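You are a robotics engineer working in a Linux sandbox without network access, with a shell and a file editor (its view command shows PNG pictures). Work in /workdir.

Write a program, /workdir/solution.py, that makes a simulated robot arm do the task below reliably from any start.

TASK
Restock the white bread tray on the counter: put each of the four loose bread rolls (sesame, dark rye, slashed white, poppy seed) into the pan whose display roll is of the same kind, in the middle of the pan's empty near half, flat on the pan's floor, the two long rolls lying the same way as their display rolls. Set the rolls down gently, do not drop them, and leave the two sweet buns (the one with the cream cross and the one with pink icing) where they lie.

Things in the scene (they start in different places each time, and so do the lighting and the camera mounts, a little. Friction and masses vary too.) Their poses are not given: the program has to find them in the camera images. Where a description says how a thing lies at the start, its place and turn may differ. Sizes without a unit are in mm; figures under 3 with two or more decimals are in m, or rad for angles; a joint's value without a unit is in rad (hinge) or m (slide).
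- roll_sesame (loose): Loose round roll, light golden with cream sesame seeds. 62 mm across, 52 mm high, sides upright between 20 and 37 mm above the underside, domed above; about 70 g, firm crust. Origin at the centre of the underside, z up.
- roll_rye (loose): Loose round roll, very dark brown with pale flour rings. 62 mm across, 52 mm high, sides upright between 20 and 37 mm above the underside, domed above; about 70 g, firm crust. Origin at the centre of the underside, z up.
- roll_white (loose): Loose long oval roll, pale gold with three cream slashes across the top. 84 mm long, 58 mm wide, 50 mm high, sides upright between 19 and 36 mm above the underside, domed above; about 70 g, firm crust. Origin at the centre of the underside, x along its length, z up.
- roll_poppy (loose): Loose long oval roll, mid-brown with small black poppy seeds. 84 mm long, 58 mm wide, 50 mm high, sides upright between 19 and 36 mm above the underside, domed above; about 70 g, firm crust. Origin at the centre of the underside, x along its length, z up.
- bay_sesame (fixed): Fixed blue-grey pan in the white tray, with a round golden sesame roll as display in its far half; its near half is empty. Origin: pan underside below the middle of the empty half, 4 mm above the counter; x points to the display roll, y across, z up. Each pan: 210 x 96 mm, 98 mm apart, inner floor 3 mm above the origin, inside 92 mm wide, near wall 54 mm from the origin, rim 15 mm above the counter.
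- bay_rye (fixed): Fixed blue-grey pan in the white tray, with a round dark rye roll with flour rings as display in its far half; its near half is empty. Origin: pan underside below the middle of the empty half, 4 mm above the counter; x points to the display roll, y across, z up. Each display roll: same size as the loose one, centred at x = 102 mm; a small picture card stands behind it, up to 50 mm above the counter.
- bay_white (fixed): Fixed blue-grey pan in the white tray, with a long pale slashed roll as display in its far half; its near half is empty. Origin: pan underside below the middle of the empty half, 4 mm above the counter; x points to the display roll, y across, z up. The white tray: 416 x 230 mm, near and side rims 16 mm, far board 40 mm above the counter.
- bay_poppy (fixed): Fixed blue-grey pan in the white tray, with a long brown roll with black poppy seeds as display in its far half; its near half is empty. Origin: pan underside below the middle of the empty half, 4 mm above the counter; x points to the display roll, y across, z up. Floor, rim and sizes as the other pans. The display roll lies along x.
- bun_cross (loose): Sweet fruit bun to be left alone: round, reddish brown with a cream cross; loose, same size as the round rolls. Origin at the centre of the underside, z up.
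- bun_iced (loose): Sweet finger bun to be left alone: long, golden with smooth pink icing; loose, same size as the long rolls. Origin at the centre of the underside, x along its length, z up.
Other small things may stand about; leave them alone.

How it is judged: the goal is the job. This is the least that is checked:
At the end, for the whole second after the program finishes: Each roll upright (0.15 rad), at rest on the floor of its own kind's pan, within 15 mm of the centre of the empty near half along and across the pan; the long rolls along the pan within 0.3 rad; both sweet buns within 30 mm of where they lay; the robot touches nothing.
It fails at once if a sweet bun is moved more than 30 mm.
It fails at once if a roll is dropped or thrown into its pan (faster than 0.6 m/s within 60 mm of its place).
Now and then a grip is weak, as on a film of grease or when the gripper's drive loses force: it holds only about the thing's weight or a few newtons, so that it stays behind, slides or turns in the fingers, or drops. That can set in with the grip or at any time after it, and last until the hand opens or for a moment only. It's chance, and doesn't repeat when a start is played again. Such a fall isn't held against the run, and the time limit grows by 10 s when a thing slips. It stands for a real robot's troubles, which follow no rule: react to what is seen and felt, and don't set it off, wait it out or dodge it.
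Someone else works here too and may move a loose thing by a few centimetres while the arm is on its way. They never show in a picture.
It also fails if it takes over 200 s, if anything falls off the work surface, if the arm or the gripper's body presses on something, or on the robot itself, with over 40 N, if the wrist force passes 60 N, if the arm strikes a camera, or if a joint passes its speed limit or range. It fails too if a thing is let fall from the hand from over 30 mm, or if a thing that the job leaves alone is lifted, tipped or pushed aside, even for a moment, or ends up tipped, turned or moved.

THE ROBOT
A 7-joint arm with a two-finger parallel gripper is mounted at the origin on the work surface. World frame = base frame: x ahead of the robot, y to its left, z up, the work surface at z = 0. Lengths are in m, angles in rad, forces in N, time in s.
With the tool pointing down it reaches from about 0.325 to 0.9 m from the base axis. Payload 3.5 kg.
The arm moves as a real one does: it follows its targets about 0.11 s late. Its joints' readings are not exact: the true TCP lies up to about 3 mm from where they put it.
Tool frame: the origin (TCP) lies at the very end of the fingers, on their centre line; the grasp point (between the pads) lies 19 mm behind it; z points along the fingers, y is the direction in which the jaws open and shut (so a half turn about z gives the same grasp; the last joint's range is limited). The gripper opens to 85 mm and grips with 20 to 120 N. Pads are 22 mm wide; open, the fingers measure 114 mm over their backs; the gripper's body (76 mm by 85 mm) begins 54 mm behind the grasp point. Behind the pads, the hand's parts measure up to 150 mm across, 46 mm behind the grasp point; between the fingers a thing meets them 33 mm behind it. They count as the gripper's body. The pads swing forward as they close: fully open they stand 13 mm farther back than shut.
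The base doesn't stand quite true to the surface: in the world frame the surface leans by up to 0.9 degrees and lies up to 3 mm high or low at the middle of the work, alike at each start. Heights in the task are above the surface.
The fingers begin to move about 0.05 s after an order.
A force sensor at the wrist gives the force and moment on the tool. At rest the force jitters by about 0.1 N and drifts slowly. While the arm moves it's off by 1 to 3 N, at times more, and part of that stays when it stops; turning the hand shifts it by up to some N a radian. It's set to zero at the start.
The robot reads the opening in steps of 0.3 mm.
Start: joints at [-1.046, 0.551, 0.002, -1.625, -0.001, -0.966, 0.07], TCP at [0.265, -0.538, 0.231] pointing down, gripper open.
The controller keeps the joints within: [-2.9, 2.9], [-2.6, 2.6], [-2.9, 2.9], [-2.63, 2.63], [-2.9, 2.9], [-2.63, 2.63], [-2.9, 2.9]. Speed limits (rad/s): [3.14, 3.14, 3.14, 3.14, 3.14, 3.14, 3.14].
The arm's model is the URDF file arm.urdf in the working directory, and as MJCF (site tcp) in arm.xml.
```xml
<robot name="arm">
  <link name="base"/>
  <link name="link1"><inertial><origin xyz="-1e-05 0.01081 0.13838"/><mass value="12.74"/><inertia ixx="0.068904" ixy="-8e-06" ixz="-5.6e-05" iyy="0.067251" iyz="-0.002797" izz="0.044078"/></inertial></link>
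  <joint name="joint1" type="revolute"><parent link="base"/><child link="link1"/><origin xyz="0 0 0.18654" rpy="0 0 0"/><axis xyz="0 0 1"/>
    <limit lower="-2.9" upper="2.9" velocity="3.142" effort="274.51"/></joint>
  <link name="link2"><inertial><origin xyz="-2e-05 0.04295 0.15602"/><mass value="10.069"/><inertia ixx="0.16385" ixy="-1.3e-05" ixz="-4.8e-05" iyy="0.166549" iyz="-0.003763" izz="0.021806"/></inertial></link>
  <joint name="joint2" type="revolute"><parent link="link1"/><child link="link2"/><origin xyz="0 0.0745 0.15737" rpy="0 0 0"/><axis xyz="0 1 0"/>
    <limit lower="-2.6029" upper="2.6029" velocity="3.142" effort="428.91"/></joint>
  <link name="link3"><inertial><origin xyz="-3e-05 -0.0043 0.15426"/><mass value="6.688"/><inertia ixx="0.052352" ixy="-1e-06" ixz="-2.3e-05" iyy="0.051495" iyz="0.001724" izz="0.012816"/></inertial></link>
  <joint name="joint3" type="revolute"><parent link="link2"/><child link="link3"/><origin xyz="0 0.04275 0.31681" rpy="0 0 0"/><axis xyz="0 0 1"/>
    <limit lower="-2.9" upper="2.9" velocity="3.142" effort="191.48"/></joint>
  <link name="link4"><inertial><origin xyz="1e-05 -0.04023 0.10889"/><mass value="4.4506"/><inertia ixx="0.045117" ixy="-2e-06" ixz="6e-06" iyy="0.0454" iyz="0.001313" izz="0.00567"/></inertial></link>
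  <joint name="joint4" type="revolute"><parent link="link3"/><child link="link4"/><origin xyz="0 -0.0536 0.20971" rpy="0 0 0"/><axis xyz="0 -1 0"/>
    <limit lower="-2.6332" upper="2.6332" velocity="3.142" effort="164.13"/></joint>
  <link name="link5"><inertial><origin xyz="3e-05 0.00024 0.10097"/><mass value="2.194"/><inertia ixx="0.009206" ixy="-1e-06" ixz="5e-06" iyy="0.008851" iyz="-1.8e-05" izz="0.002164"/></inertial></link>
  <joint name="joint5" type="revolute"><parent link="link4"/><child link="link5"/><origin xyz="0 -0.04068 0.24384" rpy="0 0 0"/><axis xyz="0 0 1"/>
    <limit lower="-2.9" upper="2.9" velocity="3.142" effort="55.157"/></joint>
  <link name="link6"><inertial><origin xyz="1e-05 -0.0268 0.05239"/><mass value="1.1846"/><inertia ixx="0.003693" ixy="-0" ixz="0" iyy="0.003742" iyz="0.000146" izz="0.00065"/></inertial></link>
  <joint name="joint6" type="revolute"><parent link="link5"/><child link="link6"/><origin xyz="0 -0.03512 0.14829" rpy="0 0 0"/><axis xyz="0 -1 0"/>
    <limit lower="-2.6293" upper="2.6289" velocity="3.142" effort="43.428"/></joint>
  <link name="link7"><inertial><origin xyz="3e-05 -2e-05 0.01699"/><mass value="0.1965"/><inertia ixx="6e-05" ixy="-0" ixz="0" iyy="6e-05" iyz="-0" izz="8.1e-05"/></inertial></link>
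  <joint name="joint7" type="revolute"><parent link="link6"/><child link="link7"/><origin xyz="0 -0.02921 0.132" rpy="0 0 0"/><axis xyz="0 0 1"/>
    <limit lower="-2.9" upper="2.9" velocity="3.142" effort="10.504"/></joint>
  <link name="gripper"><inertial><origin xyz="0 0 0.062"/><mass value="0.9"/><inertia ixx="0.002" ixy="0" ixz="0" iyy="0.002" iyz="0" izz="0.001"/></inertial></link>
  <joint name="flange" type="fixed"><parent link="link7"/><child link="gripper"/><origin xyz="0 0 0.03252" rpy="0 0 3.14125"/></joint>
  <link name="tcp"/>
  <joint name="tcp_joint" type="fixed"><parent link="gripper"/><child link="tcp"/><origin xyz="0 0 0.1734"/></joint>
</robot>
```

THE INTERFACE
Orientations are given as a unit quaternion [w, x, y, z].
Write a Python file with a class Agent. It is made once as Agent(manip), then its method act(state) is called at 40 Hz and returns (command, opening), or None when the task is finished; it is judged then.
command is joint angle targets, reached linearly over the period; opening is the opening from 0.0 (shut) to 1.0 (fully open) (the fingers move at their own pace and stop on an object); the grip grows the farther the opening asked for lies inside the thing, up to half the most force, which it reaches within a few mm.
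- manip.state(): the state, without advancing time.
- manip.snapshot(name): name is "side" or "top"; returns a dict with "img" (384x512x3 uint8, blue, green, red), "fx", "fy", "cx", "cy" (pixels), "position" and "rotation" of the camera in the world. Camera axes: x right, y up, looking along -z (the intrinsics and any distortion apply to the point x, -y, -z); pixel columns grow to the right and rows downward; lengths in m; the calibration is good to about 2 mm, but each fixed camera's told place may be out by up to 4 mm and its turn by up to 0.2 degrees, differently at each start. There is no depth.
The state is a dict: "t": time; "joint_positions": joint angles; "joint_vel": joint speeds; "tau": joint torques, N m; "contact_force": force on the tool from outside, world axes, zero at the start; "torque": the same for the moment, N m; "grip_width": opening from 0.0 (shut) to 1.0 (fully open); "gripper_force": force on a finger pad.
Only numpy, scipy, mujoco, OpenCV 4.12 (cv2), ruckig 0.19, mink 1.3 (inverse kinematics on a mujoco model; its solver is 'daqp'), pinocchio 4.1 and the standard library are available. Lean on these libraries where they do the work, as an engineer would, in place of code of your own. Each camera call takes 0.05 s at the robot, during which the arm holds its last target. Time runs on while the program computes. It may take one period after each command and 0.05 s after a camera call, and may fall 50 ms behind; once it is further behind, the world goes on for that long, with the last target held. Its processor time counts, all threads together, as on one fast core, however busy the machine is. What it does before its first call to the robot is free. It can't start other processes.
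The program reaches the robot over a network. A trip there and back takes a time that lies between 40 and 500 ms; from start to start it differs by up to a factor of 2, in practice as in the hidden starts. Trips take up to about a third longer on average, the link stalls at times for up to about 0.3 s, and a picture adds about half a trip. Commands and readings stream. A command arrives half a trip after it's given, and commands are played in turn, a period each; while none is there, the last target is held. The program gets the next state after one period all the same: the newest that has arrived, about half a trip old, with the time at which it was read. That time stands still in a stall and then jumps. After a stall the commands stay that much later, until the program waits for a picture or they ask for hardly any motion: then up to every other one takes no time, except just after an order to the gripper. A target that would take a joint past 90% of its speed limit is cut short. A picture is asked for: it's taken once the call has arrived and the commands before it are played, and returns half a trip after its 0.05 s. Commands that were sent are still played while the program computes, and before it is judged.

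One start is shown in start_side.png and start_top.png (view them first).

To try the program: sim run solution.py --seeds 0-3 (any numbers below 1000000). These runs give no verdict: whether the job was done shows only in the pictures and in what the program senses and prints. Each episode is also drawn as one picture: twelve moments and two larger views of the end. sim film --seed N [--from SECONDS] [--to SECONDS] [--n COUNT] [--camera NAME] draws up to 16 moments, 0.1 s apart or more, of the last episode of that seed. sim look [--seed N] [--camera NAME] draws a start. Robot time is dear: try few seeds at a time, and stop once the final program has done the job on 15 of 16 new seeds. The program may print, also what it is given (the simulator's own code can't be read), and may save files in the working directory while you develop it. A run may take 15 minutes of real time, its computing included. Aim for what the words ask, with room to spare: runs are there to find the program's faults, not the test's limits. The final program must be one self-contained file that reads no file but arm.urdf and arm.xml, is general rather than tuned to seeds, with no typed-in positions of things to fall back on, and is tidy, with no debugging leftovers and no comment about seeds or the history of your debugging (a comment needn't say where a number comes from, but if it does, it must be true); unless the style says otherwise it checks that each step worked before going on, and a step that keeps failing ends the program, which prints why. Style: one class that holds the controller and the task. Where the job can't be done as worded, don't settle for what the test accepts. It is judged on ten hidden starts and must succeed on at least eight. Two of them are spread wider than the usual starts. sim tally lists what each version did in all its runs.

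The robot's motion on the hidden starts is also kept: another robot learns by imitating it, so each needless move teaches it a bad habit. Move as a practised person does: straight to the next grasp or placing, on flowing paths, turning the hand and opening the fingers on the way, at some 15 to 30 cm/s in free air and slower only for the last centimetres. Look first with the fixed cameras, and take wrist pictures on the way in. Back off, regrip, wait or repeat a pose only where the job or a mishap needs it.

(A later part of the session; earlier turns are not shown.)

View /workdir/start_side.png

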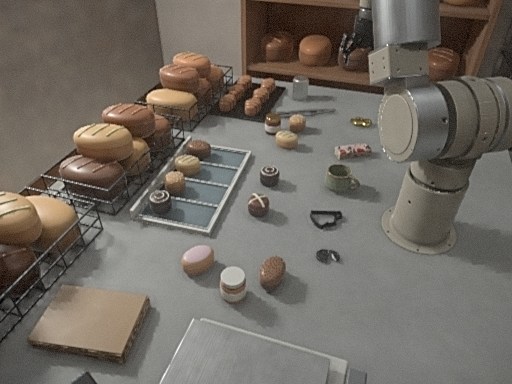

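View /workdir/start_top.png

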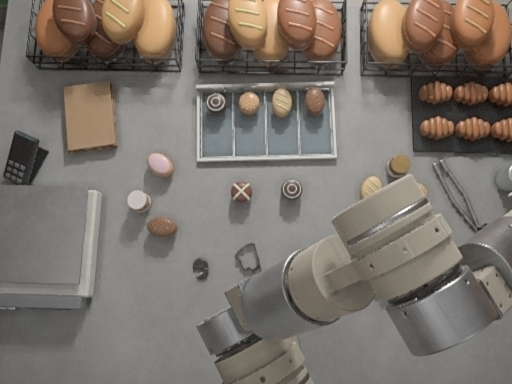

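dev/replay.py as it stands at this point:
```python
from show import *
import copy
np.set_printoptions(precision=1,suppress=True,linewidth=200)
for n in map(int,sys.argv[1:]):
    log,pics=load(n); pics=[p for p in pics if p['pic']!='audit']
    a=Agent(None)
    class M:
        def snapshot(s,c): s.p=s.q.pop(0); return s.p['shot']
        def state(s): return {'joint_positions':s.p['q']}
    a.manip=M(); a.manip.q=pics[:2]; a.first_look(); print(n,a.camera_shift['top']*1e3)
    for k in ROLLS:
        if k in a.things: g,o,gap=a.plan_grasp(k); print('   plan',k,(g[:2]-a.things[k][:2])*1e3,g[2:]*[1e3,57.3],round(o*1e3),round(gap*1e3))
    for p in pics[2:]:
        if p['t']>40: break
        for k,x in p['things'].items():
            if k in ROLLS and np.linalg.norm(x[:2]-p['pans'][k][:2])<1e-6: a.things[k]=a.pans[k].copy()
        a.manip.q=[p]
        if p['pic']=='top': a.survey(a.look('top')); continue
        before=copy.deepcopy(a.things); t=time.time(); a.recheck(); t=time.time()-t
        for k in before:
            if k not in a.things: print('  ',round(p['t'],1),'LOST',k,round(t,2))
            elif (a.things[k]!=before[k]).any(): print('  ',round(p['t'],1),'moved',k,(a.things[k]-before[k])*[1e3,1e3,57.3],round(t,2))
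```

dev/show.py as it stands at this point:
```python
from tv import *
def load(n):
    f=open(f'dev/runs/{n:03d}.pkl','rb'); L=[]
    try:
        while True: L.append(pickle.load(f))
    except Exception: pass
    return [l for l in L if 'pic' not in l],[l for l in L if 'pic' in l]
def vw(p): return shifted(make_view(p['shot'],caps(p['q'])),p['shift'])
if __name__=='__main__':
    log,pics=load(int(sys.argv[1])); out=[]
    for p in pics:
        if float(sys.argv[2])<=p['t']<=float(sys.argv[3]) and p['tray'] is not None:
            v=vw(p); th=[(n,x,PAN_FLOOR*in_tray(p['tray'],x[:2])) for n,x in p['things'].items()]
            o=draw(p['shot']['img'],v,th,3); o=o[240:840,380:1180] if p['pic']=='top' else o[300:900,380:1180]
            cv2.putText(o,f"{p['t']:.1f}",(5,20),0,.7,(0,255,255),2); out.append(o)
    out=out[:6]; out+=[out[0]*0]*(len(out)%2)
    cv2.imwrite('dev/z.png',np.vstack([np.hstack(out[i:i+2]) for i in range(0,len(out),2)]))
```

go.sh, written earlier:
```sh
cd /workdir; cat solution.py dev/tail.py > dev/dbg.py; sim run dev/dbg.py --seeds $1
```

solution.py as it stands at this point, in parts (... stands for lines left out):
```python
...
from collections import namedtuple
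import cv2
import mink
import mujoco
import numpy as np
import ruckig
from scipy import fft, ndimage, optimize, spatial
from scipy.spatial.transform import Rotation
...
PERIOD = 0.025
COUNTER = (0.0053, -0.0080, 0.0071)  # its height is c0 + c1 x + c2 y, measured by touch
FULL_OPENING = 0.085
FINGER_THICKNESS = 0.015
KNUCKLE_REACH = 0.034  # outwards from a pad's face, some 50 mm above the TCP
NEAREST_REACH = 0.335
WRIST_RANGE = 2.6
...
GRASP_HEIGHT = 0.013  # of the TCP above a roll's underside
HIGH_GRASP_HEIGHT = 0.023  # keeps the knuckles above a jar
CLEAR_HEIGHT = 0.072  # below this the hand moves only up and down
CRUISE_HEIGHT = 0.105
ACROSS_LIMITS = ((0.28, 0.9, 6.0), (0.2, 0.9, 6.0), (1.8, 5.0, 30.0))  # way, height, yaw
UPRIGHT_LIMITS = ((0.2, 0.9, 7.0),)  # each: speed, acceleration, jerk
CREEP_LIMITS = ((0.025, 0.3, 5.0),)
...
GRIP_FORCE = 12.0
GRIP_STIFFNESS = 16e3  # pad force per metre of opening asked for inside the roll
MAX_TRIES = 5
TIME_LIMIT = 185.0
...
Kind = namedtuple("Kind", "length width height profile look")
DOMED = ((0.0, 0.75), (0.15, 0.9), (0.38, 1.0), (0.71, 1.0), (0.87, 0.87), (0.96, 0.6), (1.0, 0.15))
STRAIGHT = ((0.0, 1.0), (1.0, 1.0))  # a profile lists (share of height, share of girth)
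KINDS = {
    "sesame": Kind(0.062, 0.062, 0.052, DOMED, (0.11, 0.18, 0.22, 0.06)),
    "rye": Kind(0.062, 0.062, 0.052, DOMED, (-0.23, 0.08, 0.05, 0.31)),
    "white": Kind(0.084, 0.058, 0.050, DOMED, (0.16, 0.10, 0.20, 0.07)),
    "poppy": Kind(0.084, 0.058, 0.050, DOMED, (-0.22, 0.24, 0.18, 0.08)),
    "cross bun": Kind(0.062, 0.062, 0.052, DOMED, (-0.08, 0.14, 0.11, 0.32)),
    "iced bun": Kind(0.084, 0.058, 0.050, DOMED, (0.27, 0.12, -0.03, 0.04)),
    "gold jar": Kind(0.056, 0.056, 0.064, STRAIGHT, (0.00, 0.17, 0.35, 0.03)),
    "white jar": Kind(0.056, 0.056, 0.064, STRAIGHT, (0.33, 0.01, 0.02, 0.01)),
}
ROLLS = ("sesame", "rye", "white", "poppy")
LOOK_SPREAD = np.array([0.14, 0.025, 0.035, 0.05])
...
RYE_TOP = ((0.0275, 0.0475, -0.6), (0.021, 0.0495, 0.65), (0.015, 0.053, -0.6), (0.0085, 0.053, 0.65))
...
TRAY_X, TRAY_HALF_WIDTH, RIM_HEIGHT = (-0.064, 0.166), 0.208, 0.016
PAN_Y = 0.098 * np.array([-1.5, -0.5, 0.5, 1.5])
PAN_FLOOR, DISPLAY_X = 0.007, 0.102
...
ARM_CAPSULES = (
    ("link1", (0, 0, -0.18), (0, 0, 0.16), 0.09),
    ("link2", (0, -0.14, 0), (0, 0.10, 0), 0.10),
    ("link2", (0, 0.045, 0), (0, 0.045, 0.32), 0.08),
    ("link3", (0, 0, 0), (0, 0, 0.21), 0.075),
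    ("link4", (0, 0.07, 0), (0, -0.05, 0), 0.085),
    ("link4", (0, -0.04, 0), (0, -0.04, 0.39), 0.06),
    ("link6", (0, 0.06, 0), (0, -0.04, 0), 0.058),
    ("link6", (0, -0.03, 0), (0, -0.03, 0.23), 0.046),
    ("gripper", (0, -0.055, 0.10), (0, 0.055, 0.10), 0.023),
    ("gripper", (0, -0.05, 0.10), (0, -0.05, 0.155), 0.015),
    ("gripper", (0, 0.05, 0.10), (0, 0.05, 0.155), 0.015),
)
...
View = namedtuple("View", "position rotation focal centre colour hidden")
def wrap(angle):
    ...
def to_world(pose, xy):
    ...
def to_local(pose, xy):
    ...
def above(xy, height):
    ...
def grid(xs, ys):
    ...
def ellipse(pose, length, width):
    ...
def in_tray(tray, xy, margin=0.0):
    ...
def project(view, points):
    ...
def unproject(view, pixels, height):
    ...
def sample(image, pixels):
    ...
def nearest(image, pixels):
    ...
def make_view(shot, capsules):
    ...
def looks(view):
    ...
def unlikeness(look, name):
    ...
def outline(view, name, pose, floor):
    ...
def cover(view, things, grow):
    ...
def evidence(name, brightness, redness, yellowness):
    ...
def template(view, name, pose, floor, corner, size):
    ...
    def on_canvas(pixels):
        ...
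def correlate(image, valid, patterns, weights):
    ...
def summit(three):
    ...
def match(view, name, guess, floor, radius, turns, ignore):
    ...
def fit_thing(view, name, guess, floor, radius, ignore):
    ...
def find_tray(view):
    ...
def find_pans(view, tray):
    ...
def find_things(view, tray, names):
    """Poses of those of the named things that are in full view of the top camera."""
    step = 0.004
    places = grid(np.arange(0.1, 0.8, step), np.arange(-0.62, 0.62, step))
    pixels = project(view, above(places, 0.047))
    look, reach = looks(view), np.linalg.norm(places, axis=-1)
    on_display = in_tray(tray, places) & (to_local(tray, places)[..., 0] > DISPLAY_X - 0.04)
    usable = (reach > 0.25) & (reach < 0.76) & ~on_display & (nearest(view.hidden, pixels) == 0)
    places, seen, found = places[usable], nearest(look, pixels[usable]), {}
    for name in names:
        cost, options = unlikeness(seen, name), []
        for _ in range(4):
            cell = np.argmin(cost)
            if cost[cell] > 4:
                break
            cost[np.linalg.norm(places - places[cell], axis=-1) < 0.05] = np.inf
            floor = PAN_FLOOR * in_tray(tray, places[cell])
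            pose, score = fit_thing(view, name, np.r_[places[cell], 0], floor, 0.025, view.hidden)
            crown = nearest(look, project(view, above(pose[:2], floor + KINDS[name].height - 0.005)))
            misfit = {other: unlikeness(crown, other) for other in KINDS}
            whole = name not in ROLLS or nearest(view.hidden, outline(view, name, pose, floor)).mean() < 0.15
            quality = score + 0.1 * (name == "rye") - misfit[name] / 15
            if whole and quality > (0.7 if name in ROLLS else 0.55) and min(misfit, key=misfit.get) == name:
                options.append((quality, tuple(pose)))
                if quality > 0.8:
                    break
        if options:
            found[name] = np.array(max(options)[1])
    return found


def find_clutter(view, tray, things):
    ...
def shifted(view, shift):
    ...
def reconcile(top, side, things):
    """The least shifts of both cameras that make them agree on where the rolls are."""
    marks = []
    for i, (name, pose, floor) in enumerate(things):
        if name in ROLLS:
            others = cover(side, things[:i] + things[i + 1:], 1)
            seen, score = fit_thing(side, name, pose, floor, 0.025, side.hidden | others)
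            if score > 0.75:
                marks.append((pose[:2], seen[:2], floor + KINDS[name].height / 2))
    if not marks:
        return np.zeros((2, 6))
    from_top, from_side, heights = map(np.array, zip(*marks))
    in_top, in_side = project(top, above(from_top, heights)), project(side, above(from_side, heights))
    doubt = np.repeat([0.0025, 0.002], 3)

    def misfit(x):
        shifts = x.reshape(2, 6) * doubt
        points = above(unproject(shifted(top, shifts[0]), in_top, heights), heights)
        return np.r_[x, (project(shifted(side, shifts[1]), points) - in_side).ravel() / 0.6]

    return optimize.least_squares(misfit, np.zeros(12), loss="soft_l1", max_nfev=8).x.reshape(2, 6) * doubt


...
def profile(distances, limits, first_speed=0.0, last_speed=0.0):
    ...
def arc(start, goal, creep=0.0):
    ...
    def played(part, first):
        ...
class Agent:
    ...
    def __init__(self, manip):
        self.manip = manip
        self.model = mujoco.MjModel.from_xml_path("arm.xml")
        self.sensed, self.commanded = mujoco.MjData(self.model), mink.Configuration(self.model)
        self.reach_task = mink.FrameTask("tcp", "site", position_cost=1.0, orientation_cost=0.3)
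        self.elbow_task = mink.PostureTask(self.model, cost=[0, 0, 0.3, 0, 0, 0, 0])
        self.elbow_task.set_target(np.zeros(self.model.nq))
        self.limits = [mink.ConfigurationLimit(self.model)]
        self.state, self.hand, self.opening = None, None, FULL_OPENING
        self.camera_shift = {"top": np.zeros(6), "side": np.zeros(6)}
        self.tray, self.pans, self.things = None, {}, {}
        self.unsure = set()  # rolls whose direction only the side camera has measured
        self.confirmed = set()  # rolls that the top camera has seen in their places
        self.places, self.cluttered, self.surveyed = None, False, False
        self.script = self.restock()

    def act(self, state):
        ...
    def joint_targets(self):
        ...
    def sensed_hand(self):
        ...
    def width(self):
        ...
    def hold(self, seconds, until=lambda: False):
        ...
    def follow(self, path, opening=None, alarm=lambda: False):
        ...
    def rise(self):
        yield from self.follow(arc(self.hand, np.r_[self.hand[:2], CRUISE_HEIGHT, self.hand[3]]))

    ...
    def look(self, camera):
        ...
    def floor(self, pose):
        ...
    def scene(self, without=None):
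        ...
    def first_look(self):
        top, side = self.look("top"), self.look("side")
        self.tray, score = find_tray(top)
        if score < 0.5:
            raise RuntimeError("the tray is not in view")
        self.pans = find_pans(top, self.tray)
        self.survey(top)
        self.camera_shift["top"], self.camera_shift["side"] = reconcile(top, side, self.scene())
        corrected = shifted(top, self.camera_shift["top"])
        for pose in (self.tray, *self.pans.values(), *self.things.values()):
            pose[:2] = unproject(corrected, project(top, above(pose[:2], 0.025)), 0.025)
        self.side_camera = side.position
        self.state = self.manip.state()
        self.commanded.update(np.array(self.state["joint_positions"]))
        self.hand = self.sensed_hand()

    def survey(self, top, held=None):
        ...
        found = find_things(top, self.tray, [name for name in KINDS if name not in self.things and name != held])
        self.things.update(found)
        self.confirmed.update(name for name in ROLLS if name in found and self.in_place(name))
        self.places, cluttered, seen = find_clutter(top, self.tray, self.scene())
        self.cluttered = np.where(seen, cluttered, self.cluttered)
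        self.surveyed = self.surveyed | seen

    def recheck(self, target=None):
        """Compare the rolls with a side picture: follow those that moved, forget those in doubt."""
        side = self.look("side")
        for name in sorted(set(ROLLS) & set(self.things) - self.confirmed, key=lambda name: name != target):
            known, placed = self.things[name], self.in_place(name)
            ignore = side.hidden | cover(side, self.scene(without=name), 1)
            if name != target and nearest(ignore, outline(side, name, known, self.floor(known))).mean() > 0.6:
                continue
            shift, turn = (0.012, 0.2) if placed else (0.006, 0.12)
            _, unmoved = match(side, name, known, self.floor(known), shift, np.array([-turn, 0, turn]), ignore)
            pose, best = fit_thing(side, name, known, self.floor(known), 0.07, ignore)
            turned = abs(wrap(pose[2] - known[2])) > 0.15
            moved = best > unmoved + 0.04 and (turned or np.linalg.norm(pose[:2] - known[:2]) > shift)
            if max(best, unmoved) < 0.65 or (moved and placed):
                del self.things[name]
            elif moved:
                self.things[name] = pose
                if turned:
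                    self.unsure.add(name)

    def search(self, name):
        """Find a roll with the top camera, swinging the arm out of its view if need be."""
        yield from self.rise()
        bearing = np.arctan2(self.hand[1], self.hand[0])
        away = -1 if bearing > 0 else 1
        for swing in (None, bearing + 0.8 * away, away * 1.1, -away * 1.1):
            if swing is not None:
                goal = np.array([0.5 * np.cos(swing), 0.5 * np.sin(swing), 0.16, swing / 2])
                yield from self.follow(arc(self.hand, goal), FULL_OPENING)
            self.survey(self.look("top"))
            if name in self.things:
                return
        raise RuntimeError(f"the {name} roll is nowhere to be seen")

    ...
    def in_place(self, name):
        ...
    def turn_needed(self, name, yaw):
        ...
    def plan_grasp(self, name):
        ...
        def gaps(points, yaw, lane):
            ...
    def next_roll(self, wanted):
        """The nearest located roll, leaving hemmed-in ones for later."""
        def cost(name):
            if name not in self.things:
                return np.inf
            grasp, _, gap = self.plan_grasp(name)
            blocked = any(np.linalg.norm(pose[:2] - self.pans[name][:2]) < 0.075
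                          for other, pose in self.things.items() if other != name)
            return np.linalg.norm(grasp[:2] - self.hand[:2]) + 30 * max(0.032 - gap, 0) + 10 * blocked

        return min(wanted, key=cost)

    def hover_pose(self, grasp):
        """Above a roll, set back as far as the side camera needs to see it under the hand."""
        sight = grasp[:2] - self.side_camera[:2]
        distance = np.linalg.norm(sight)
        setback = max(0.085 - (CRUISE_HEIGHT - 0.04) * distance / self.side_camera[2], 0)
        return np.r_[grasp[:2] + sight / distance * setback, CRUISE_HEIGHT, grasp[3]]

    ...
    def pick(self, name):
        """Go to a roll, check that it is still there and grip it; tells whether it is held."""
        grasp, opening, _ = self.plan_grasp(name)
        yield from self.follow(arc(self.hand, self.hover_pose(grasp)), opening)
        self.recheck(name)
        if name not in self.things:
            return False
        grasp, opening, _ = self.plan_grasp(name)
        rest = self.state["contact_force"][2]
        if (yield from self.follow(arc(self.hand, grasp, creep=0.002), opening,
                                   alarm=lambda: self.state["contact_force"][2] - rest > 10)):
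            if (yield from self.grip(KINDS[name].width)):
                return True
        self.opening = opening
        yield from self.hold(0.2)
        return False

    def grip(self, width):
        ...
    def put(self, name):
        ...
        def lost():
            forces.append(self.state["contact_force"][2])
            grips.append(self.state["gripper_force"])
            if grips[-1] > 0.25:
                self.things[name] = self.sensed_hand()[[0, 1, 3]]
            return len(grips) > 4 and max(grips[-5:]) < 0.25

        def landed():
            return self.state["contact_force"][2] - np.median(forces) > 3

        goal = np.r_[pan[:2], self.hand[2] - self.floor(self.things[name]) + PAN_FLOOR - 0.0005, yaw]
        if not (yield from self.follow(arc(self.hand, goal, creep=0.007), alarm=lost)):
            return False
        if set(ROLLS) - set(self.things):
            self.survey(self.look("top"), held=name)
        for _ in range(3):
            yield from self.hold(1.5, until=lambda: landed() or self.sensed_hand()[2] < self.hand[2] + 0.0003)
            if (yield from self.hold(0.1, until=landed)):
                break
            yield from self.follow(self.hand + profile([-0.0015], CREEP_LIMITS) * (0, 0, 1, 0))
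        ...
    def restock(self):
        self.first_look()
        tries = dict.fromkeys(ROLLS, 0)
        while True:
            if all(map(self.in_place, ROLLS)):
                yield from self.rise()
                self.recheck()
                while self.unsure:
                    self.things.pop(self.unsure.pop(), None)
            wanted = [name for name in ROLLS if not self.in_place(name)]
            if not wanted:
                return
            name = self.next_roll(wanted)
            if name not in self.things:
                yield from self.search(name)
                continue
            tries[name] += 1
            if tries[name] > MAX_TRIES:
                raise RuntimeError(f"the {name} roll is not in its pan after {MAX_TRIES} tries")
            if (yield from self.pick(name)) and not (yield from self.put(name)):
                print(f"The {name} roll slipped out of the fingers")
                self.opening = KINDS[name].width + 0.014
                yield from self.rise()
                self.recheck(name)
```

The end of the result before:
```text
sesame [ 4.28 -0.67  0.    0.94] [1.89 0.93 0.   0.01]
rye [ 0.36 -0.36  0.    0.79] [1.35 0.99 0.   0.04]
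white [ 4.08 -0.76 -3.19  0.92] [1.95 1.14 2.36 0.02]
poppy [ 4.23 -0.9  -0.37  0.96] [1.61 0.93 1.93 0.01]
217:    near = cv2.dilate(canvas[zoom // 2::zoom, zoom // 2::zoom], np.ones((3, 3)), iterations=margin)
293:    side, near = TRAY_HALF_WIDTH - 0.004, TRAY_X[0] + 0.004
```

```bash
cd /workdir; python - <<'E'
s=open('solution.py').read()
s=s.replace('''    """The least shifts of both cameras that make them agree on where the rolls are."""''','''    """The least shifts of both cameras that make them agree on where things are."""''')
s=s.replace('''        if name in ROLLS:
            others = cover''','''        # A golden display roll is no landmark: the blue pan on one side of it shifts its outline.
        if name == "rye" or (name in (*ROLLS, "cross bun") and not floor):
            others = cover''')
a=s.index("    def recheck"); b=s.index("    def search")
s=s[:a]+'''    def recheck(self, target=None):
        """Compare the rolls with a side picture: follow those that moved, forget those in doubt."""
        side = self.look("side")
        for name in sorted(set(ROLLS) & set(self.things) - self.confirmed, key=lambda name: name != target):
            known, placed, floor = self.things[name], self.in_place(name), self.floor(self.things[name])
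            ignore = side.hidden | cover(side, self.scene(without=name), 1)
            if name != target and nearest(ignore, outline(side, name, known, floor)).mean() > 0.6:
                continue
            slack, turn = (0.012, 0.2) if placed else (0.006, 0.12)
            _, unmoved = match(side, name, known, floor, slack, np.array([-turn, 0, turn]), ignore)
            pose, best = fit_thing(side, name, known, floor, 0.07, ignore)
            shift, turned = np.linalg.norm(pose[:2] - known[:2]), abs(wrap(pose[2] - known[2])) > 0.15
            moved = best > unmoved + 0.04 and (turned or shift > slack)
            if moved and shift < 0.013:  # so small a difference may be the cameras' own
                moved = best > match(self.first_side, name, pose, floor, 0.004, np.zeros(1), ignore)[1] + 0.04
            if max(best, unmoved) < 0.65 or (moved and placed):
                del self.things[name]
            elif moved:
                self.things[name] = pose if turned else np.r_[pose[:2], known[2]]
                if turned:
                    self.unsure.add(name)

'''+s[b:]
s=s.replace("        self.side_camera = side.position\n",'        self.first_side = shifted(side, self.camera_shift["side"])\n').replace("self.side_camera[","self.first_side.position[")
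s=s.replace("        self.tray, self.pans, self.things = None, {}, {}","        self.first_side, self.tray, self.pans, self.things = None, None, {}, {}")
open('solution.py','w').write(s)
E
python dev/replay.py 2 3 4 5 6 7 8 | grep -v plan; bash dev/go.sh 7; bash dev/go.sh 13-17
```

```text
2 [ 0.2  0.6 -0.2  0.5 -0.1  0.8]
   11.5 moved sesame [16.5 -8.   0. ] 0.15
3 [ 0.5 -1.1 -0.5 -1.1 -0.4 -0.2]
4 [ 0.3  0.7  0.5  0.8 -0.5 -0.1]
5 [ 0.6  0.7  0.3  0.6 -0.7  0.6]
6 [ 0.6  1.   0.1  0.7 -0.5  1.5]
7 [-0.2  0.6  0.5  0.4  0.   0.9]
8 [-0.3 -0.8 -0.5 -1.1  0.4  0.5]
   4.0 moved sesame [ 9.9 13.1  0. ] 0.16
seed 7: ran (41.14 s, 0.51 s of it while the program computed)
  peaks (forces smoothed over 0.04 s; joint_speed as a share of its limit): {'wrist_N': 13.11, 'joint_speed': 0.26}
  printed:
    log 9
    1.43 first ['sesame', 'rye', 'poppy', 'iced bun', 'gold jar', 'white jar'] shift [ 0.6  0.7  0.3  0.6 -0.7  0.6] [-0.6 -0.7  0.2 -0.4 -0.  -1. ]
    1.43 pick poppy [391.4 146.5  23.  -17.7] open 85 gap 29
    6.78 picked w 55.7 F 6.7 ask 55.3 [-1.   1.8  8.8]
    10.15 put cmd z 29.5 z 30.5 w 55.7 F 12.4 [-1.2  0.7  8.9]
    10.15 pick white [ 489.5 -326.7   13.     3. ] open 85 gap 525
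    14.46 picked w 55.7 F 7.6 ask 55.4 [-0.4  0.4  4.7]
    18.08 put cmd z 19.5 z 20.6 w 55.7 F 13.3 [-1.3  1.   9. ]
    18.08 pick sesame [642.3 286.9  13.   -3.7] open 85 gap 136
    22.02 picked w 60.1 F 14.7 ask 59.8 [0.5 0.5 0. ]
    25.98 put cmd z 19.5 z 21.1 w 60.1 F 15.5 [-1.3  1.9 13. ]
    25.98 pick rye [326.7 296.5  13.   -3.7] open 85 gap 558
    31.14 picked w 60.1 F 16.9 ask 60.0 [-1.   1.1  5.6]
    34.68 put cmd z 19.5 z 20.2 w 60.1 F 14.7 [-0.7  0.8  5.9]
          fit rye [1.9 3.5 0. ] 0.87 0.83 pan
    36.29 finished
    AUDIT {'sesame': [3.3, 2.2, 0.0], 'rye': [2.0, 2.3, 0.0], 'white': [-1.5, 1.6, 2.1], 'poppy': [3.4, 2.4, 0.5]}
    OTHERS {'iced bun': 0.2, 'gold jar': 0.2, 'white jar': 0.0}
seed 7 drawn, picture: /workdir/pics/film_16_7.png
1 run
seed 13: ran (41.06 s, 0.51 s of it while the program computed)
  peaks (forces smoothed over 0.04 s; joint_speed as a share of its limit): {'wrist_N': 10.26, 'joint_speed': 0.58}; upsets: ['roll_sesame was moved 32 mm at 2.9 s']
  printed:
    log 11
    1.50 first ['rye', 'white', 'poppy', 'cross bun', 'iced bun', 'white jar'] shift [-1.3 -0.5 -0.7 -0.8  1.3  0.7] [ 1.3  0.5  0.9 -0.6 -0.9  0. ]
    1.50 pick rye [445.9 -82.   13.   -3.2] open 85 gap 35
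    6.28 picked w 60.1 F 20.7 ask 60.2 [-0.1  1.5 10.5]
    9.71 put cmd z 19.5 z 20.9 w 60.4 F 13.3 [-0.8  0.6  9.1]
    9.71 pick white [428.5  28.4  13.  -85.2] open 85 gap 175
    14.18 picked w 55.7 F 8.7 ask 55.4 [-0.3  1.5  7. ]
    17.20 put cmd z 19.5 z 20.8 w 55.7 F 13.0 [-1.   0.  10.3]
    17.20 pick sesame [ 371.4 -243.3   13.    -3.2] open 85 gap 424
    22.01 picked w 59.7 F 8.8 ask 59.4 [0.7 1.2 7.9]
    25.34 put cmd z 19.5 z 20.6 w 59.7 F 12.3 [-0.4  1.1  7.5]
    25.34 pick poppy [510.7 412.   13.   68.5] open 85 gap 971
          fit rye [-0.2  4.3  0. ] 0.81 0.8 pan
    30.55 picked w 55.7 F 7.2 ask 55.4 [0.  0.3 3.2]
    34.75 put cmd z 19.5 z 20.5 w 55.7 F 13.4 [0.1 0.9 5.9]
          fit rye [-0.7  3.4  0. ] 0.83 0.81 pan
    36.31 finished
    AUDIT {'sesame': [-0.9, 1.2, 0.0], 'rye': [-1.2, 1.7, 0.0], 'white': [2.6, 0.4, 1.3], 'poppy': [1.4, 1.1, -1.6]}
    OTHERS {'cross bun': 0.4, 'iced bun': 0.1, 'white jar': 0.1}
seed 14: ran (38.08 s, 0.26 s of it while the program computed)
  peaks (forces smoothed over 0.04 s; joint_speed as a share of its limit): {'wrist_N': 13.38, 'joint_speed': 0.65}
  printed:
    log 12
    1.40 first ['sesame', 'rye', 'white', 'cross bun', 'gold jar', 'white jar'] shift [ 0.6 -0.4 -0.2 -0.5 -0.5  0.4] [-0.6  0.4  0.   0.   0.2 -0.7]
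    1.40 pick rye [ 405.  -199.9   13.    50.2] open 85 gap 98
    5.58 picked w 60.1 F 28.7 ask 60.7 [ 1.1  2.5 13.8]
    8.82 put cmd z 19.5 z 20.7 w 60.8 F 12.1 [-1.7  1.8 11.5]
    8.82 pick white [547.3 170.9  13.  -39.9] open 85 gap 203
          fit rye [-1.9  0.6  0. ] 0.88 0.84 pan
    13.13 picked w 55.7 F 8.1 ask 55.4 [-1.   1.2  7. ]
    16.93 put cmd z 19.5 z 21.0 w 55.7 F 13.5 [-0.5  0.9 11.8]
    16.93 pick poppy [ 489.8 -418.    13.   -53.1] open 85 gap 169
          fit rye [-2.3  1.2  0. ] 0.89 0.85 pan
    20.89 picked w 55.7 F 9.1 ask 55.5 [0.  0.6 4.9]
    23.96 put cmd z 19.5 z 20.8 w 55.7 F 12.0 [-1.2  1.1 11.5]
    23.96 pick sesame [441.2 186.7  13.    5.2] open 85 gap 102
    28.57 picked w 60.1 F 26.5 ask 60.6 [-0.3  1.2  7.7]
    31.88 put cmd z 19.5 z 20.6 w 60.8 F 12.7 [-1.   1.   8.9]
          fit rye [-2.3  1.4  0. ] 0.87 0.84 pan
    33.47 finished
    AUDIT {'sesame': [1.1, 3.6, 0.0], 'rye': [-2.2, 1.8, 0.0], 'white': [5.9, 4.6, 4.0], 'poppy': [2.8, 2.7, -1.6]}
    OTHERS {'cross bun': 0.1, 'gold jar': 0.0, 'white jar': 0.0}
seed 15: ran (35.58 s, 0.43 s of it while the program computed)
  peaks (forces smoothed over 0.04 s; joint_speed as a share of its limit): {'wrist_N': 10.51, 'joint_speed': 0.66}
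  printed:
    log 10
    0.90 first ['sesame', 'rye', 'white', 'poppy', 'cross bun', 'iced bun', 'white jar'] shift [-0.5 -0.  -0.5 -0.1  0.6 -0.3] [ 0.5  0.   1.  -1.  -0.4  0.6]
    0.90 pick poppy [ 589.7 -364.1   13.   -37.4] open 85 gap 116
          fit poppy [-1.4  0.3 12.6] 0.76 0.77 
    4.93 picked w 55.7 F 7.6 ask 55.4 [0.3 0.9 3.6]
    8.18 put cmd z 19.5 z 20.8 w 55.7 F 13.6 [-1.2  1.4 10.2]
    8.18 pick white [477.6  97.1  13.  -76. ] open 85 gap 85
          fit poppy [  0.6   9.5 -12.3] 0.77 0.75 pan
    12.11 picked w 55.7 F 7.3 ask 55.4 [-0.2  0.9  5.9]
    14.77 put cmd z 19.5 z 20.8 w 55.7 F 13.4 [-1.5  0.5  9.9]
    14.77 pick rye [ 411.8 -123.6   13.    -6.2] open 85 gap 72
    18.67 picked w 60.1 F 22.2 ask 60.3 [-0.9  1.3 14. ]
    21.86 put cmd z 19.5 z 20.7 w 60.4 F 11.8 [-1.   0.2  8.4]
    21.86 pick sesame [327.9 335.9  13.   -6.2] open 85 gap 127
          fit rye [-0.6  4.5  0. ] 0.83 0.81 pan
    25.96 picked w 59.7 F 13.6 ask 59.7 [0.5 0.8 0.1]
    30.10 put cmd z 19.5 z 20.2 w 59.7 F 13.9 [-0.4  0.1  4.3]
          fit rye [-0.6  4.6  0. ] 0.82 0.8 pan
    31.35 finished
    AUDIT {'sesame': [1.0, 4.4, 0.0], 'rye': [-1.6, 3.9, 0.0], 'white': [2.6, 4.6, 1.7], 'poppy': [2.2, 5.4, -0.1]}
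    OTHERS {'cross bun': 0.2, 'iced bun': 0.1, 'white jar': 0.4}
seed 16: ran (34.85 s, 0.43 s of it while the program computed)
  peaks (forces smoothed over 0.04 s; joint_speed as a share of its limit): {'wrist_N': 10.07, 'joint_speed': 0.53}; upsets: ['roll_sesame was moved 20 mm at 2.9 s']
  printed:
    log 13
    1.02 first ['sesame', 'rye', 'white', 'poppy', 'cross bun', 'iced bun', 'gold jar'] shift [ 0.8  0.3  0.4  0.1 -0.9  0.9] [-0.8 -0.3 -0.4  0.4  0.5 -1.6]
    1.02 pick poppy [ 421.3 -162.    13.    63.5] open 85 gap 80
          fit sesame [20.  -3.5  0. ] 0.97 0.52 
    5.05 picked w 55.7 F 7.4 ask 55.4 [0.2 1.  6.6]
    7.94 put cmd z 19.5 z 20.7 w 55.7 F 13.3 [-0.3  1.4  8. ]
    7.94 pick sesame [449.5   6.5  13.   -2.1] open 85 gap 115
    11.53 picked w 60.1 F 22.1 ask 60.3 [-0.1  1.3  9.3]
    14.24 put cmd z 19.5 z 20.8 w 60.4 F 12.7 [-0.5  0.9  8.8]
    14.24 pick rye [456.7 183.1  13.   -2.1] open 85 gap 131
    17.62 picked w 60.1 F 24.6 ask 60.4 [-0.1  1.5  7.4]
    20.88 put cmd z 19.5 z 20.7 w 60.4 F 14.2 [-0.3  0.7  7.7]
    20.88 pick white [372.3 289.9  13.   53.7] open 85 gap 209
          fit rye [ 1.1 -1.7  0. ] 0.9 0.88 pan
    25.55 picked w 56.0 F 9.9 ask 55.5 [-0.6  1.1  7.7]
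    29.06 put cmd z 19.5 z 20.4 w 55.7 F 12.5 [-0.2  0.2  5.9]
          fit rye [ 2.1 -3.4  0. ] 0.88 0.85 pan
    30.34 finished
    AUDIT {'sesame': [-0.5, -2.4, 0.0], 'rye': [1.2, -2.6, 0.0], 'white': [4.0, -2.5, -1.2], 'poppy': [4.3, -1.7, -0.3]}
    OTHERS {'cross bun': 0.1, 'iced bun': 0.3, 'gold jar': 1.4}
seed 17: ran (37.8 s, 0.26 s of it while the program computed)
  peaks (forces smoothed over 0.04 s; joint_speed as a share of its limit): {'wrist_N': 9.92, 'joint_speed': 0.67}
  printed:
    log 14
    0.88 first ['rye', 'white', 'cross bun', 'iced bun', 'gold jar', 'white jar'] shift [ 1.1 -1.   0.  -1.1 -1.2  0.2] [-1.1  1.  -1.4  0.9  0.6 -0.8]
    0.88 pick rye [ 581.3 -287.3   13.    -1.9] open 85 gap 107
    4.88 picked w 60.1 F 22.9 ask 60.3 [0.1 0.6 5.4]
    7.77 put cmd z 19.5 z 20.9 w 60.4 F 12.4 [-0.9  0.6  9.8]
    7.77 pick white [427.1 106.4  13.  -76.3] open 85 gap 144
          fit rye [-0.6  4.8  0. ] 0.88 0.86 pan
          fit poppy [ 1.8 -5.5  1.6] 0.97 0.94 
    11.55 picked w 56.0 F 9.9 ask 55.5 [-0.8  1.6  9.4]
    14.28 put cmd z 19.5 z 20.6 w 55.7 F 11.8 [-1.2  0.2  9. ]
    14.28 pick poppy [ 375.3 -250.2   13.    83.7] open 85 gap 971
          fit poppy [ 1.6 -5.5  2.4] 0.97 0.94 
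          fit rye [-0.1  4.7  0. ] 0.87 0.84 pan
    18.48 picked w 55.7 F 9.0 ask 55.5 [-0.   0.8  8.5]
    22.32 put cmd z 19.5 z 20.8 w 55.7 F 12.1 [-1.5  1.   9. ]
    22.32 pick sesame [ 396.1 -409.8   13.    -1.9] open 85 gap 572
          fit rye [-0.2  4.7  0. ] 0.86 0.83 pan
    27.48 picked w 60.1 F 25.9 ask 60.5 [ 0.   0.4 10. ]
    31.58 put cmd z 19.5 z 20.7 w 60.4 F 13.2 [-1.   0.4  7.5]
          fit rye [-0.2  4.7  0. ] 0.87 0.84 pan
    32.85 finished
    AUDIT {'sesame': [-2.1, 4.3, 0.0], 'rye': [-0.9, 4.1, 0.0], 'white': [4.2, 3.5, 6.5], 'poppy': [-5.5, 5.3, 3.7]}
    OTHERS {'cross bun': 0.2, 'iced bun': 0.1, 'gold jar': 0.0, 'white jar': 0.2}
seed 13 drawn, picture: /workdir/pics/film_21_13.png
seed 14 drawn, picture: /workdir/pics/film_21_14.png
seed 15 drawn, picture: /workdir/pics/film_21_15.png
seed 16 drawn, picture: /workdir/pics/film_21_16.png
seed 17 drawn, picture: /workdir/pics/film_21_17.png
5 run
```

```bash
cd /workdir; python - <<'E'
import sys; sys.path.insert(0,'dev')
from show import *
np.set_printoptions(precision=0,suppress=True,linewidth=200)
for n,t in((2,8.3),(8,3.3),(11,2.9),(13,2.9)):
    log,pics=load(n); p=[q['things']['sesame'] for q in pics if 'things' in q and 'sesame' in q['things']][0]
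    for dt in(-.3,-.05,.05):
        l=min(log,key=lambda l:abs(l['t']-t-dt)); print(n,round(l['t'],2),l['tcp'][:3]*1e3,p[:2]*1e3,'xy',round(np.linalg.norm(l['tcp'][:2]-p[:2])*1e3),'3d',round(np.linalg.norm(l['tcp'][:3]-np.r_[p[:2],0])*1e3))
log,pics=load(13); img=np.full((500,1600,3),255,'u1')
T=np.array([l['t'] for l in log]); P=np.array([l['tcp'] for l in log]); k=np.r_[True,np.diff(T)>.01]; T,P=T[k],P[k]
V=np.linalg.norm(np.gradient(P[:,:3],T,axis=0),axis=1)
for y,c in((V*1200,(255,0,0)),(P[:,2]*1500,(0,0,255))): cv2.polylines(img,[np.int32(np.c_[T*50,480-y])],False,c,1,cv2.LINE_AA)
cv2.imwrite('dev/z.png',img)
E
```

View /workdir/dev/z.png

View /workdir/pics/film_21_17.png

```text
2 8.0 [591. -28. 108.] [460. 148.] xy 219 3d 244
2 8.25 [600.  41. 108.] [460. 148.] xy 176 3d 207
2 8.36 [605.  70. 106.] [460. 148.] xy 164 3d 196
8 3.0 [ 452. -422.  161.] [ 621. -321.] xy 197 3d 254
8 3.24 [ 511. -388.  141.] [ 621. -321.] xy 129 3d 191
8 3.24 [ 511. -388.  141.] [ 621. -321.] xy 129 3d 191
11 2.61 [ 286. -479.  210.] [ 371. -243.] xy 251 3d 327
11 2.83 [ 309. -421.  195.] [ 371. -243.] xy 188 3d 271
11 2.95 [ 322. -391.  187.] [ 371. -243.] xy 156 3d 244
13 2.6 [ 367. -290.  149.] [429.  10.] xy 307 3d 341
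13 2.85 [ 394. -227.  132.] [429.  10.] xy 239 3d 273
13 2.91 [ 401. -212.  128.] [429.  10.] xy 224 3d 258
```

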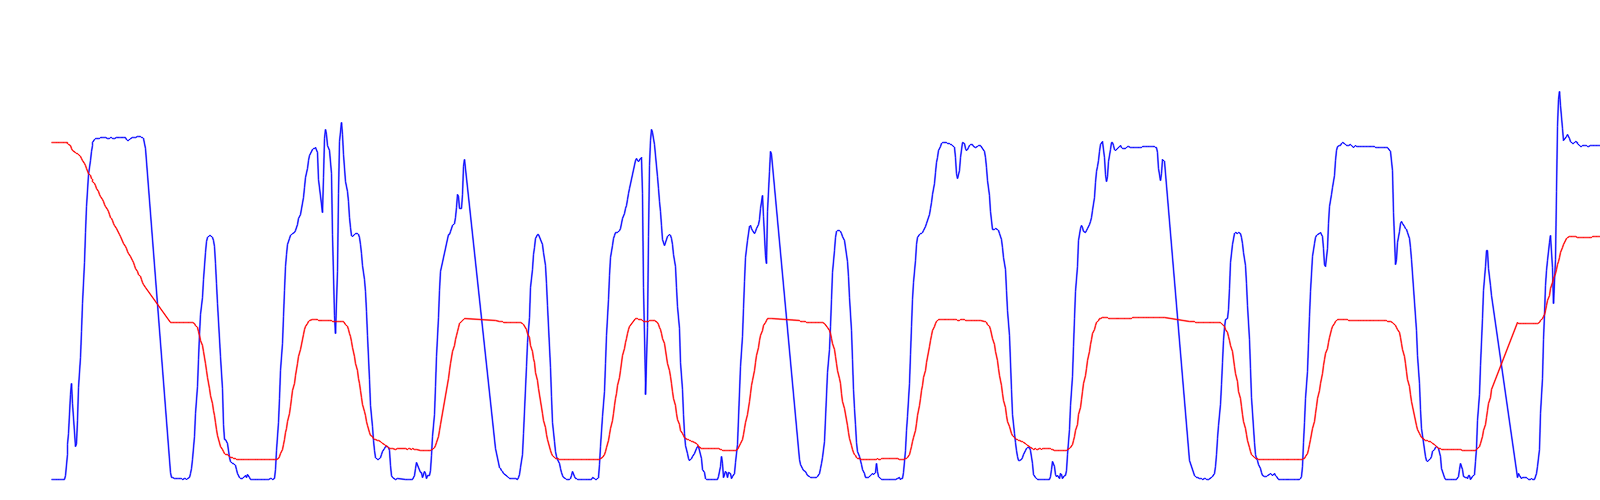

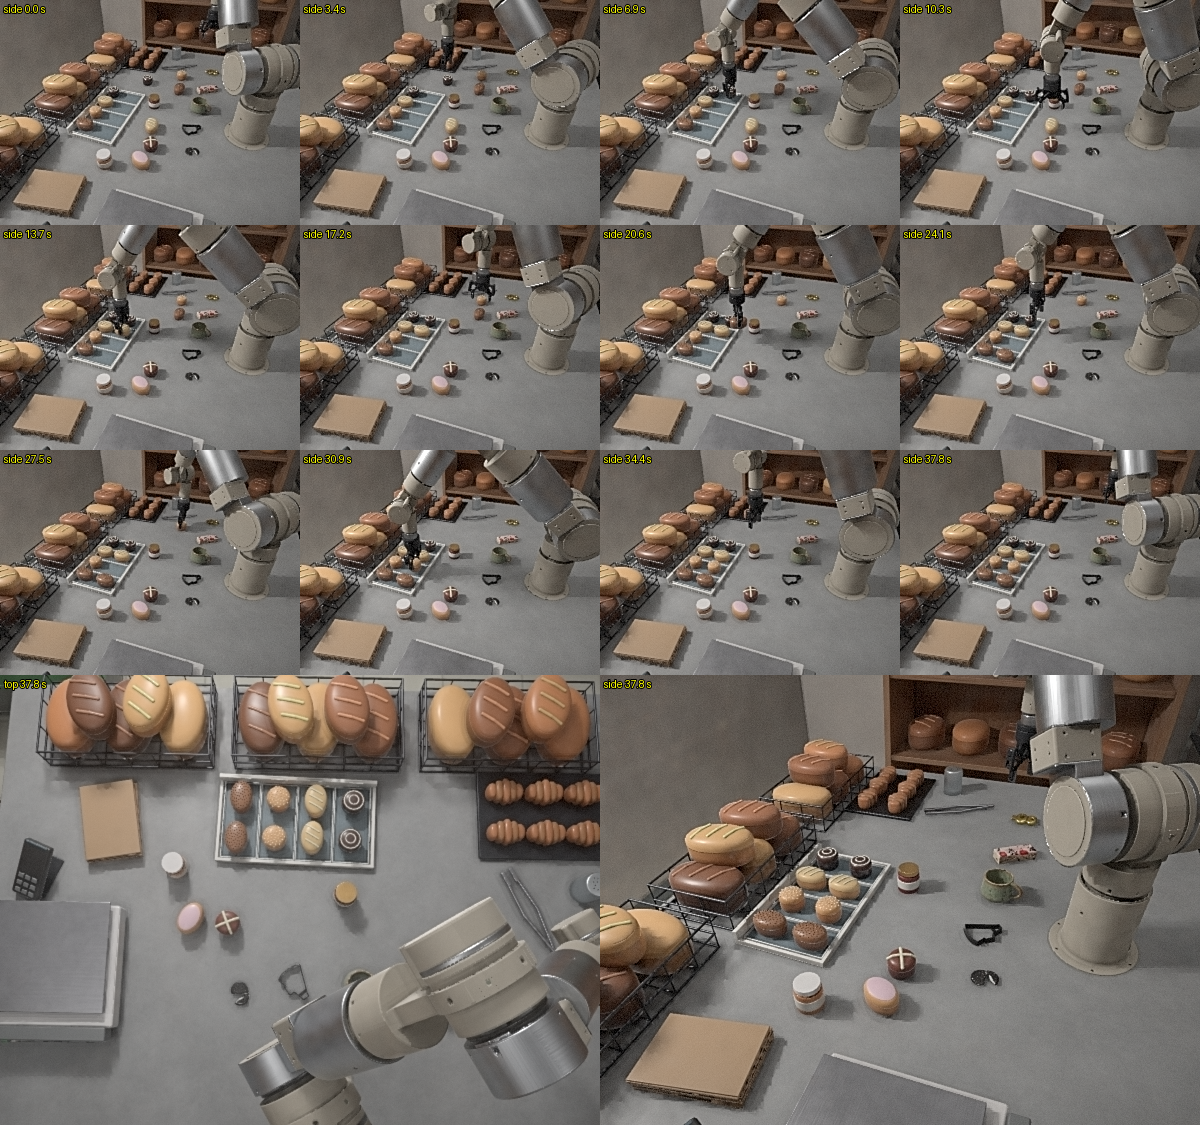

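```bash
cd /workdir; python - <<'E'
s=open('solution.py').read()
def rep(a,b):
    global s
    assert s.count(a)==1,(s.count(a),a); s=s.replace(a,b)
rep('''    on_display = in_tray(tray, places) & (to_local(tray, places)[..., 0] > DISPLAY_X - 0.04)
    usable = (reach > 0.25) & (reach < 0.76) & ~on_display & (nearest(view.hidden, pixels) == 0)
''','''    before_display = to_local(tray, places)[..., 0] < DISPLAY_X - 0.04
    usable = np.where(in_tray(tray, places), before_display, (reach > 0.25) & (reach < 0.76))
    usable &= nearest(view.hidden, pixels) == 0
''')
rep("np.r_[self.hand[:2], CRUISE_HEIGHT, self.hand[3]]))","np.r_[self.hand[:2], max(self.hand[2], CRUISE_HEIGHT), self.hand[3]]))")
rep('''            if name != target and nearest(ignore, outline(side, name, known, floor)).mean() > 0.6:
                continue
''','''            if name != target and ignore[cover(side, [(name, known, floor)], 1) > 0].mean() > 0.4:
                continue
''')
rep('''            if max(best, unmoved) < 0.65 or (moved and placed):
                del self.things[name]
            elif moved:
''','''            if max(best, unmoved) < 0.65:
                if name != self.just_found:
                    del self.things[name]
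            elif moved and placed:
                del self.things[name]
            elif moved:
''')
rep('''            if name in self.things:
                return
''','''            if name in self.things:
                self.just_found = name
                return
''')
rep("        self.unsure = set()","        self.tries = dict.fromkeys(ROLLS, 0)\n        self.just_found = None  # a roll that the top camera was sent to find, until it is touched\n        self.unsure = set()")
rep("        rest = self.state[\"contact_force\"][2]\n","        self.just_found, rest = None, self.state[\"contact_force\"][2]\n")
rep('''        """The nearest located roll, leaving hemmed-in ones for later."""''','''        """A mislaid roll first, else the nearest located one, leaving hemmed-in ones for later."""''')
rep("                return np.inf\n","                return -1 if self.tries[name] else np.inf\n")
rep("        tries = dict.fromkeys(ROLLS, 0)\n        while","        while")
rep("            tries[name] += 1\n            if tries[name]","            self.tries[name] += 1\n            if self.tries[name]")
rep("len(grips) > 4 and max(grips[-5:])","len(grips) > 2 and max(grips[-3:])")
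rep('''            if (yield from self.hold(0.1, until=landed)):
                break
''','''            if (yield from self.hold(0.1, until=landed)) or self.state["gripper_force"] < 0.25:
                break
''')
open('solution.py','w').write(s)
E
python - <<'E'
import sys; sys.path.insert(0,'/workdir')
from solution import *
r=np.random.default_rng(0); worst=np.zeros(3)
for i in range(6000):
    a=np.array([r.uniform(.25,.7),r.uniform(-.5,.5),r.choice([.013,.02,.06,.105,.1049999,.16,.23]),r.uniform(-2,2)])
    b=a+np.r_[r.normal(size=2)*r.choice([0,1e-16,1e-9,1e-4,.02,.2]),0,r.normal()*r.choice([0,1e-16,1e-8,.01,1])]; b[2]=r.choice([.013,.03,.105,.16])
    p=arc(a,b,r.choice([.002,.007]) if b[2]<.1 else 0.)
    if len(p):
        assert np.allclose(p[-1],b,atol=1e-6),(a,b,p[-1]); q=np.vstack([a,a,p,b]); 
        worst=np.maximum(worst,[np.linalg.norm(np.diff(q[:,:3],axis=0),axis=1).max()*40,np.linalg.norm(np.diff(q[:,:3],2,axis=0),axis=1).max()*1600,abs(np.diff(q[:,3])).max()*40])
print(worst)
E
python dev/replay.py 2 3 4 5 6 7 8 9 10 11 12 13 14 | grep -E "LOST|moved"
cat > dev/inject.py <<'E'

_Dbg=Agent
class Agent(_Dbg):
    """faults: 1st put stays behind, 3rd put slid 12 mm, long roll set askew, drop in mid-carry last"""
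    n=0; dz=0.; force_open=False; askew=False; dropped=False
    def joint_targets(s):
        h=s.hand; s.hand=h+[0,0,s.dz,0]; q=super().joint_targets(); s.hand=h; return q
    def act(s,st):
        r=super().act(st)
        return (r[0],r[1]+.06) if r and s.force_open else r
    def pick(s,name):
        s.n+=1
        if s.n==3:
            s.say('INJECT slid'); g=super().pick(name)
            while True:
                s.dz=min(s.dz+.0005,.012)
                try: next(g)
                except StopIteration as e: return e.value
                yield
        return (yield from super().pick(name))
    def put(s,name):
        g=super().put(name); k=0; pan=s.pans[name].copy(); mode=None
        if s.n==1: mode='stay'
        elif s.n>3 and not s.askew: mode='askew'; s.askew=True; s.pans[name]=pan+[-.004,.014,.45] if KINDS[name].length>.07 else pan+[.02,.008,0]
        elif s.askew and not s.dropped and s.n>=6: mode='drop'; s.dropped=True
        if mode: s.say('INJECT',mode)
        while True:
            k+=1; s.dz=max(s.dz-.0005,0) if k>12 else s.dz
            if mode=='stay' or (mode=='drop' and k>34): s.force_open=True
            try: next(g)
            except StopIteration as e:
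                s.force_open=False; s.pans[name]=pan
                if mode=='askew': s.things[name]=pan.copy()
                return e.value
            yield
E
cat solution.py dev/tail.py dev/inject.py > dev/inj.py; sim run dev/inj.py --seeds 18-19
```

```text
[ 1.34444817 22.63413361  1.79999761]
   11.5 moved sesame [16.5 -8.   0. ] 0.16
   4.0 moved sesame [ 9.9 13.1  0. ] 0.08
   3.4 moved sesame [20.  -3.5  0. ] 0.17
seed 18: ran (48.69 s, 0.38 s of it while the program computed)
  peaks (forces smoothed over 0.04 s; joint_speed as a share of its limit): {'wrist_N': 35.3, 'joint_speed': 0.51}; upsets: ['roll_sesame was moved 35 mm at 3.0 s']
  printed:
    log 16
    0.94 first ['sesame', 'rye', 'poppy', 'cross bun', 'iced bun', 'gold jar', 'white jar'] shift [-0.2  0.4 -0.2  0.4  0.2  0.7] [ 0.2 -0.4  0.9 -1.2 -0.6 -0.5]
    0.94 pick sesame [455.9 -64.7  13.   -5.7] open 85 gap 42
          fit sesame [32.8 17.1  0. ] 0.87 0.19 
    5.58 picked w 60.1 F 23.0 ask 60.3 [-0.3  1.8  9.5]
    5.58 INJECT stay
    6.31 PUT FAILED cmd z 93.3 z 44.5 w 65.5 F 0.0 [-1.5  0.4 -0.5]
    The sesame roll slipped out of the fingers
    7.19 pick sesame [490.  -47.1  13.  -16.9] open 85 gap 49
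    9.79 picked w 60.1 F 23.0 ask 60.3 [-0.1  1.5  7.3]
    12.32 put cmd z 19.5 z 20.7 w 60.4 F 13.4 [-0.7  0.6  7.9]
    12.32 INJECT slid
    12.32 pick poppy [468.5  46.   13.   51.2] open 85 gap 108
          fit white [-1.8  8.4  4.7] 0.93 0.87 
    16.15 picked w 55.7 F 6.6 ask 55.3 [0.  1.3 7.6]
    18.37 put cmd z 19.5 z 28.5 w 55.7 F 16.5 [-6.   3.7 31.5]
    18.37 pick white [ 455.3 -296.9   13.   -42.5] open 85 gap 215
          fit white [-1.5  8.   6. ] 0.93 0.87 
    22.19 picked w 56.0 F 19.4 ask 56.1 [-0.4  0.3 10.1]
    22.19 INJECT askew
    25.65 put cmd z 19.5 z 21.0 w 56.3 F 14.6 [-1.6 -4.2  9. ]
    25.65 pick rye [438.6 253.1  13.   -5.7] open 85 gap 363
          fit white [-2.6 19.6 21.8] 0.94 0.71 pan
    29.34 picked w 60.1 F 21.7 ask 60.3 [-0.4  0.7  5.9]
    33.13 put cmd z 19.5 z 20.4 w 60.4 F 12.7 [-0.3  0.6  6.4]
    33.13 SEARCH white
    36.92 found [621.6 135.4 190.6]
    36.92 pick white [621.6 135.4  20.   10.9] open 85 gap 56
    40.17 picked w 57.7 F 5.6 ask 55.2 [ -0.8 -12.7  11.1]
    40.17 INJECT drop
    41.83 PUT FAILED cmd z 19.6 z 26.1 w 60.4 F 0.1 [-0.1 -0.5  0.5]
    The white roll slipped out of the fingers
    43.59 finished
    AUDIT {'sesame': [-1.8, 5.3, 0.0], 'rye': [0.8, 5.4, 0.0], 'white': [8.8, 3.9, -11.0], 'poppy': [-5.2, 4.8, 0.2]}
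    OTHERS {'cross bun': 0.1, 'iced bun': 0.8, 'gold jar': 0.3, 'white jar': 0.3}
seed 19: ran (55.66 s, 0.34 s of it while the program computed)
  peaks (forces smoothed over 0.04 s; joint_speed as a share of its limit): {'wrist_N': 46.75, 'joint_speed': 0.22}
  printed:
    log 15
    1.17 first ['sesame', 'white', 'poppy', 'iced bun', 'gold jar', 'white jar'] shift [ 0.6 -0.9 -0.2 -1.  -0.6 -0. ] [-0.6  0.9 -0.6  0.5  0.5 -0.3]
    1.17 pick white [464.5 -82.4  13.  -13.7] open 85 gap 89
    5.93 picked w 55.7 F 7.7 ask 55.4 [-0.5  0.8  8.1]
    5.93 INJECT stay
    6.69 PUT FAILED cmd z 102.8 z 28.6 w 60.4 F 0.0 [ 0.8  0.7 -2. ]
    The white roll slipped out of the fingers
          fit white [0.1 6.4 3.8] 0.97 0.95 
    7.59 pick white [465.3 -82.   13.  -13.6] open 85 gap 89
          fit white [0.1 6.6 3.8] 0.97 0.95 
    10.61 picked w 55.7 F 7.6 ask 55.4 [-0.3  1.1  6.5]
    13.53 put cmd z 19.5 z 20.6 w 55.7 F 12.9 [-0.2  0.4  6.8]
    13.53 INJECT slid
    13.53 pick rye [ 484.9 -330.6   13.    -5.9] open 85 gap 754
    18.10 picked w 59.7 F 10.8 ask 59.6 [0.3 0.7 4.6]
    21.30 put cmd z 19.5 z 28.1 w 59.7 F 21.4 [-8.4  0.1 35.9]
    21.30 pick sesame [462.8 328.9  13.   -5.9] open 85 gap 35
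    25.48 picked w 60.1 F 21.4 ask 60.2 [-0.5  0.9  5.3]
    25.48 INJECT askew
    29.52 put cmd z 19.5 z 20.7 w 60.4 F 14.3 [-0.1  1.4  5.9]
    29.52 pick poppy [479.1 434.   23.   51.4] open 85 gap 54
          fit sesame [24.3  9.9  0. ] 0.97 0.59 pan
    35.02 picked w 55.7 F 6.5 ask 55.3 [-0.5  0.1  4.5]
    39.21 put cmd z 29.5 z 30.3 w 55.7 F 12.4 [-0.2  0.6  6.3]
    39.21 SEARCH sesame
    43.23 found [ 623.4 -206.1    0. ]
    43.23 pick sesame [ 623.4 -206.1   20.   -39.6] open 85 gap 48
          fit rye [-3.5  4.4  0. ] 0.8 0.77 pan
    47.81 picked w 60.1 F 24.8 ask 60.5 [-3.2 -6.  15.5]
    47.81 INJECT drop
    49.43 PUT FAILED cmd z 19.5 z 26.1 w 65.5 F 0.0 [-0.1  0.   0.2]
    The sesame roll slipped out of the fingers
          fit rye [-3.5  4.3  0. ] 0.8 0.78 pan
          fit sesame [-6.5  9.8  0. ] 0.98 0.96 pan
          fit rye [-3.5  4.3  0. ] 0.85 0.82 pan
    51.35 finished
    AUDIT {'sesame': [-8.4, 10.9, 0.0], 'rye': [-4.3, 3.2, 0.0], 'white': [-0.1, 4.7, 2.3], 'poppy': [2.4, 4.8, 1.5]}
    OTHERS {'iced bun': 1.0, 'gold jar': 0.1, 'white jar': 0.2}
seed 18 drawn, picture: /workdir/pics/film_23_18.png
seed 19 drawn, picture: /workdir/pics/film_23_19.png
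2 run
```

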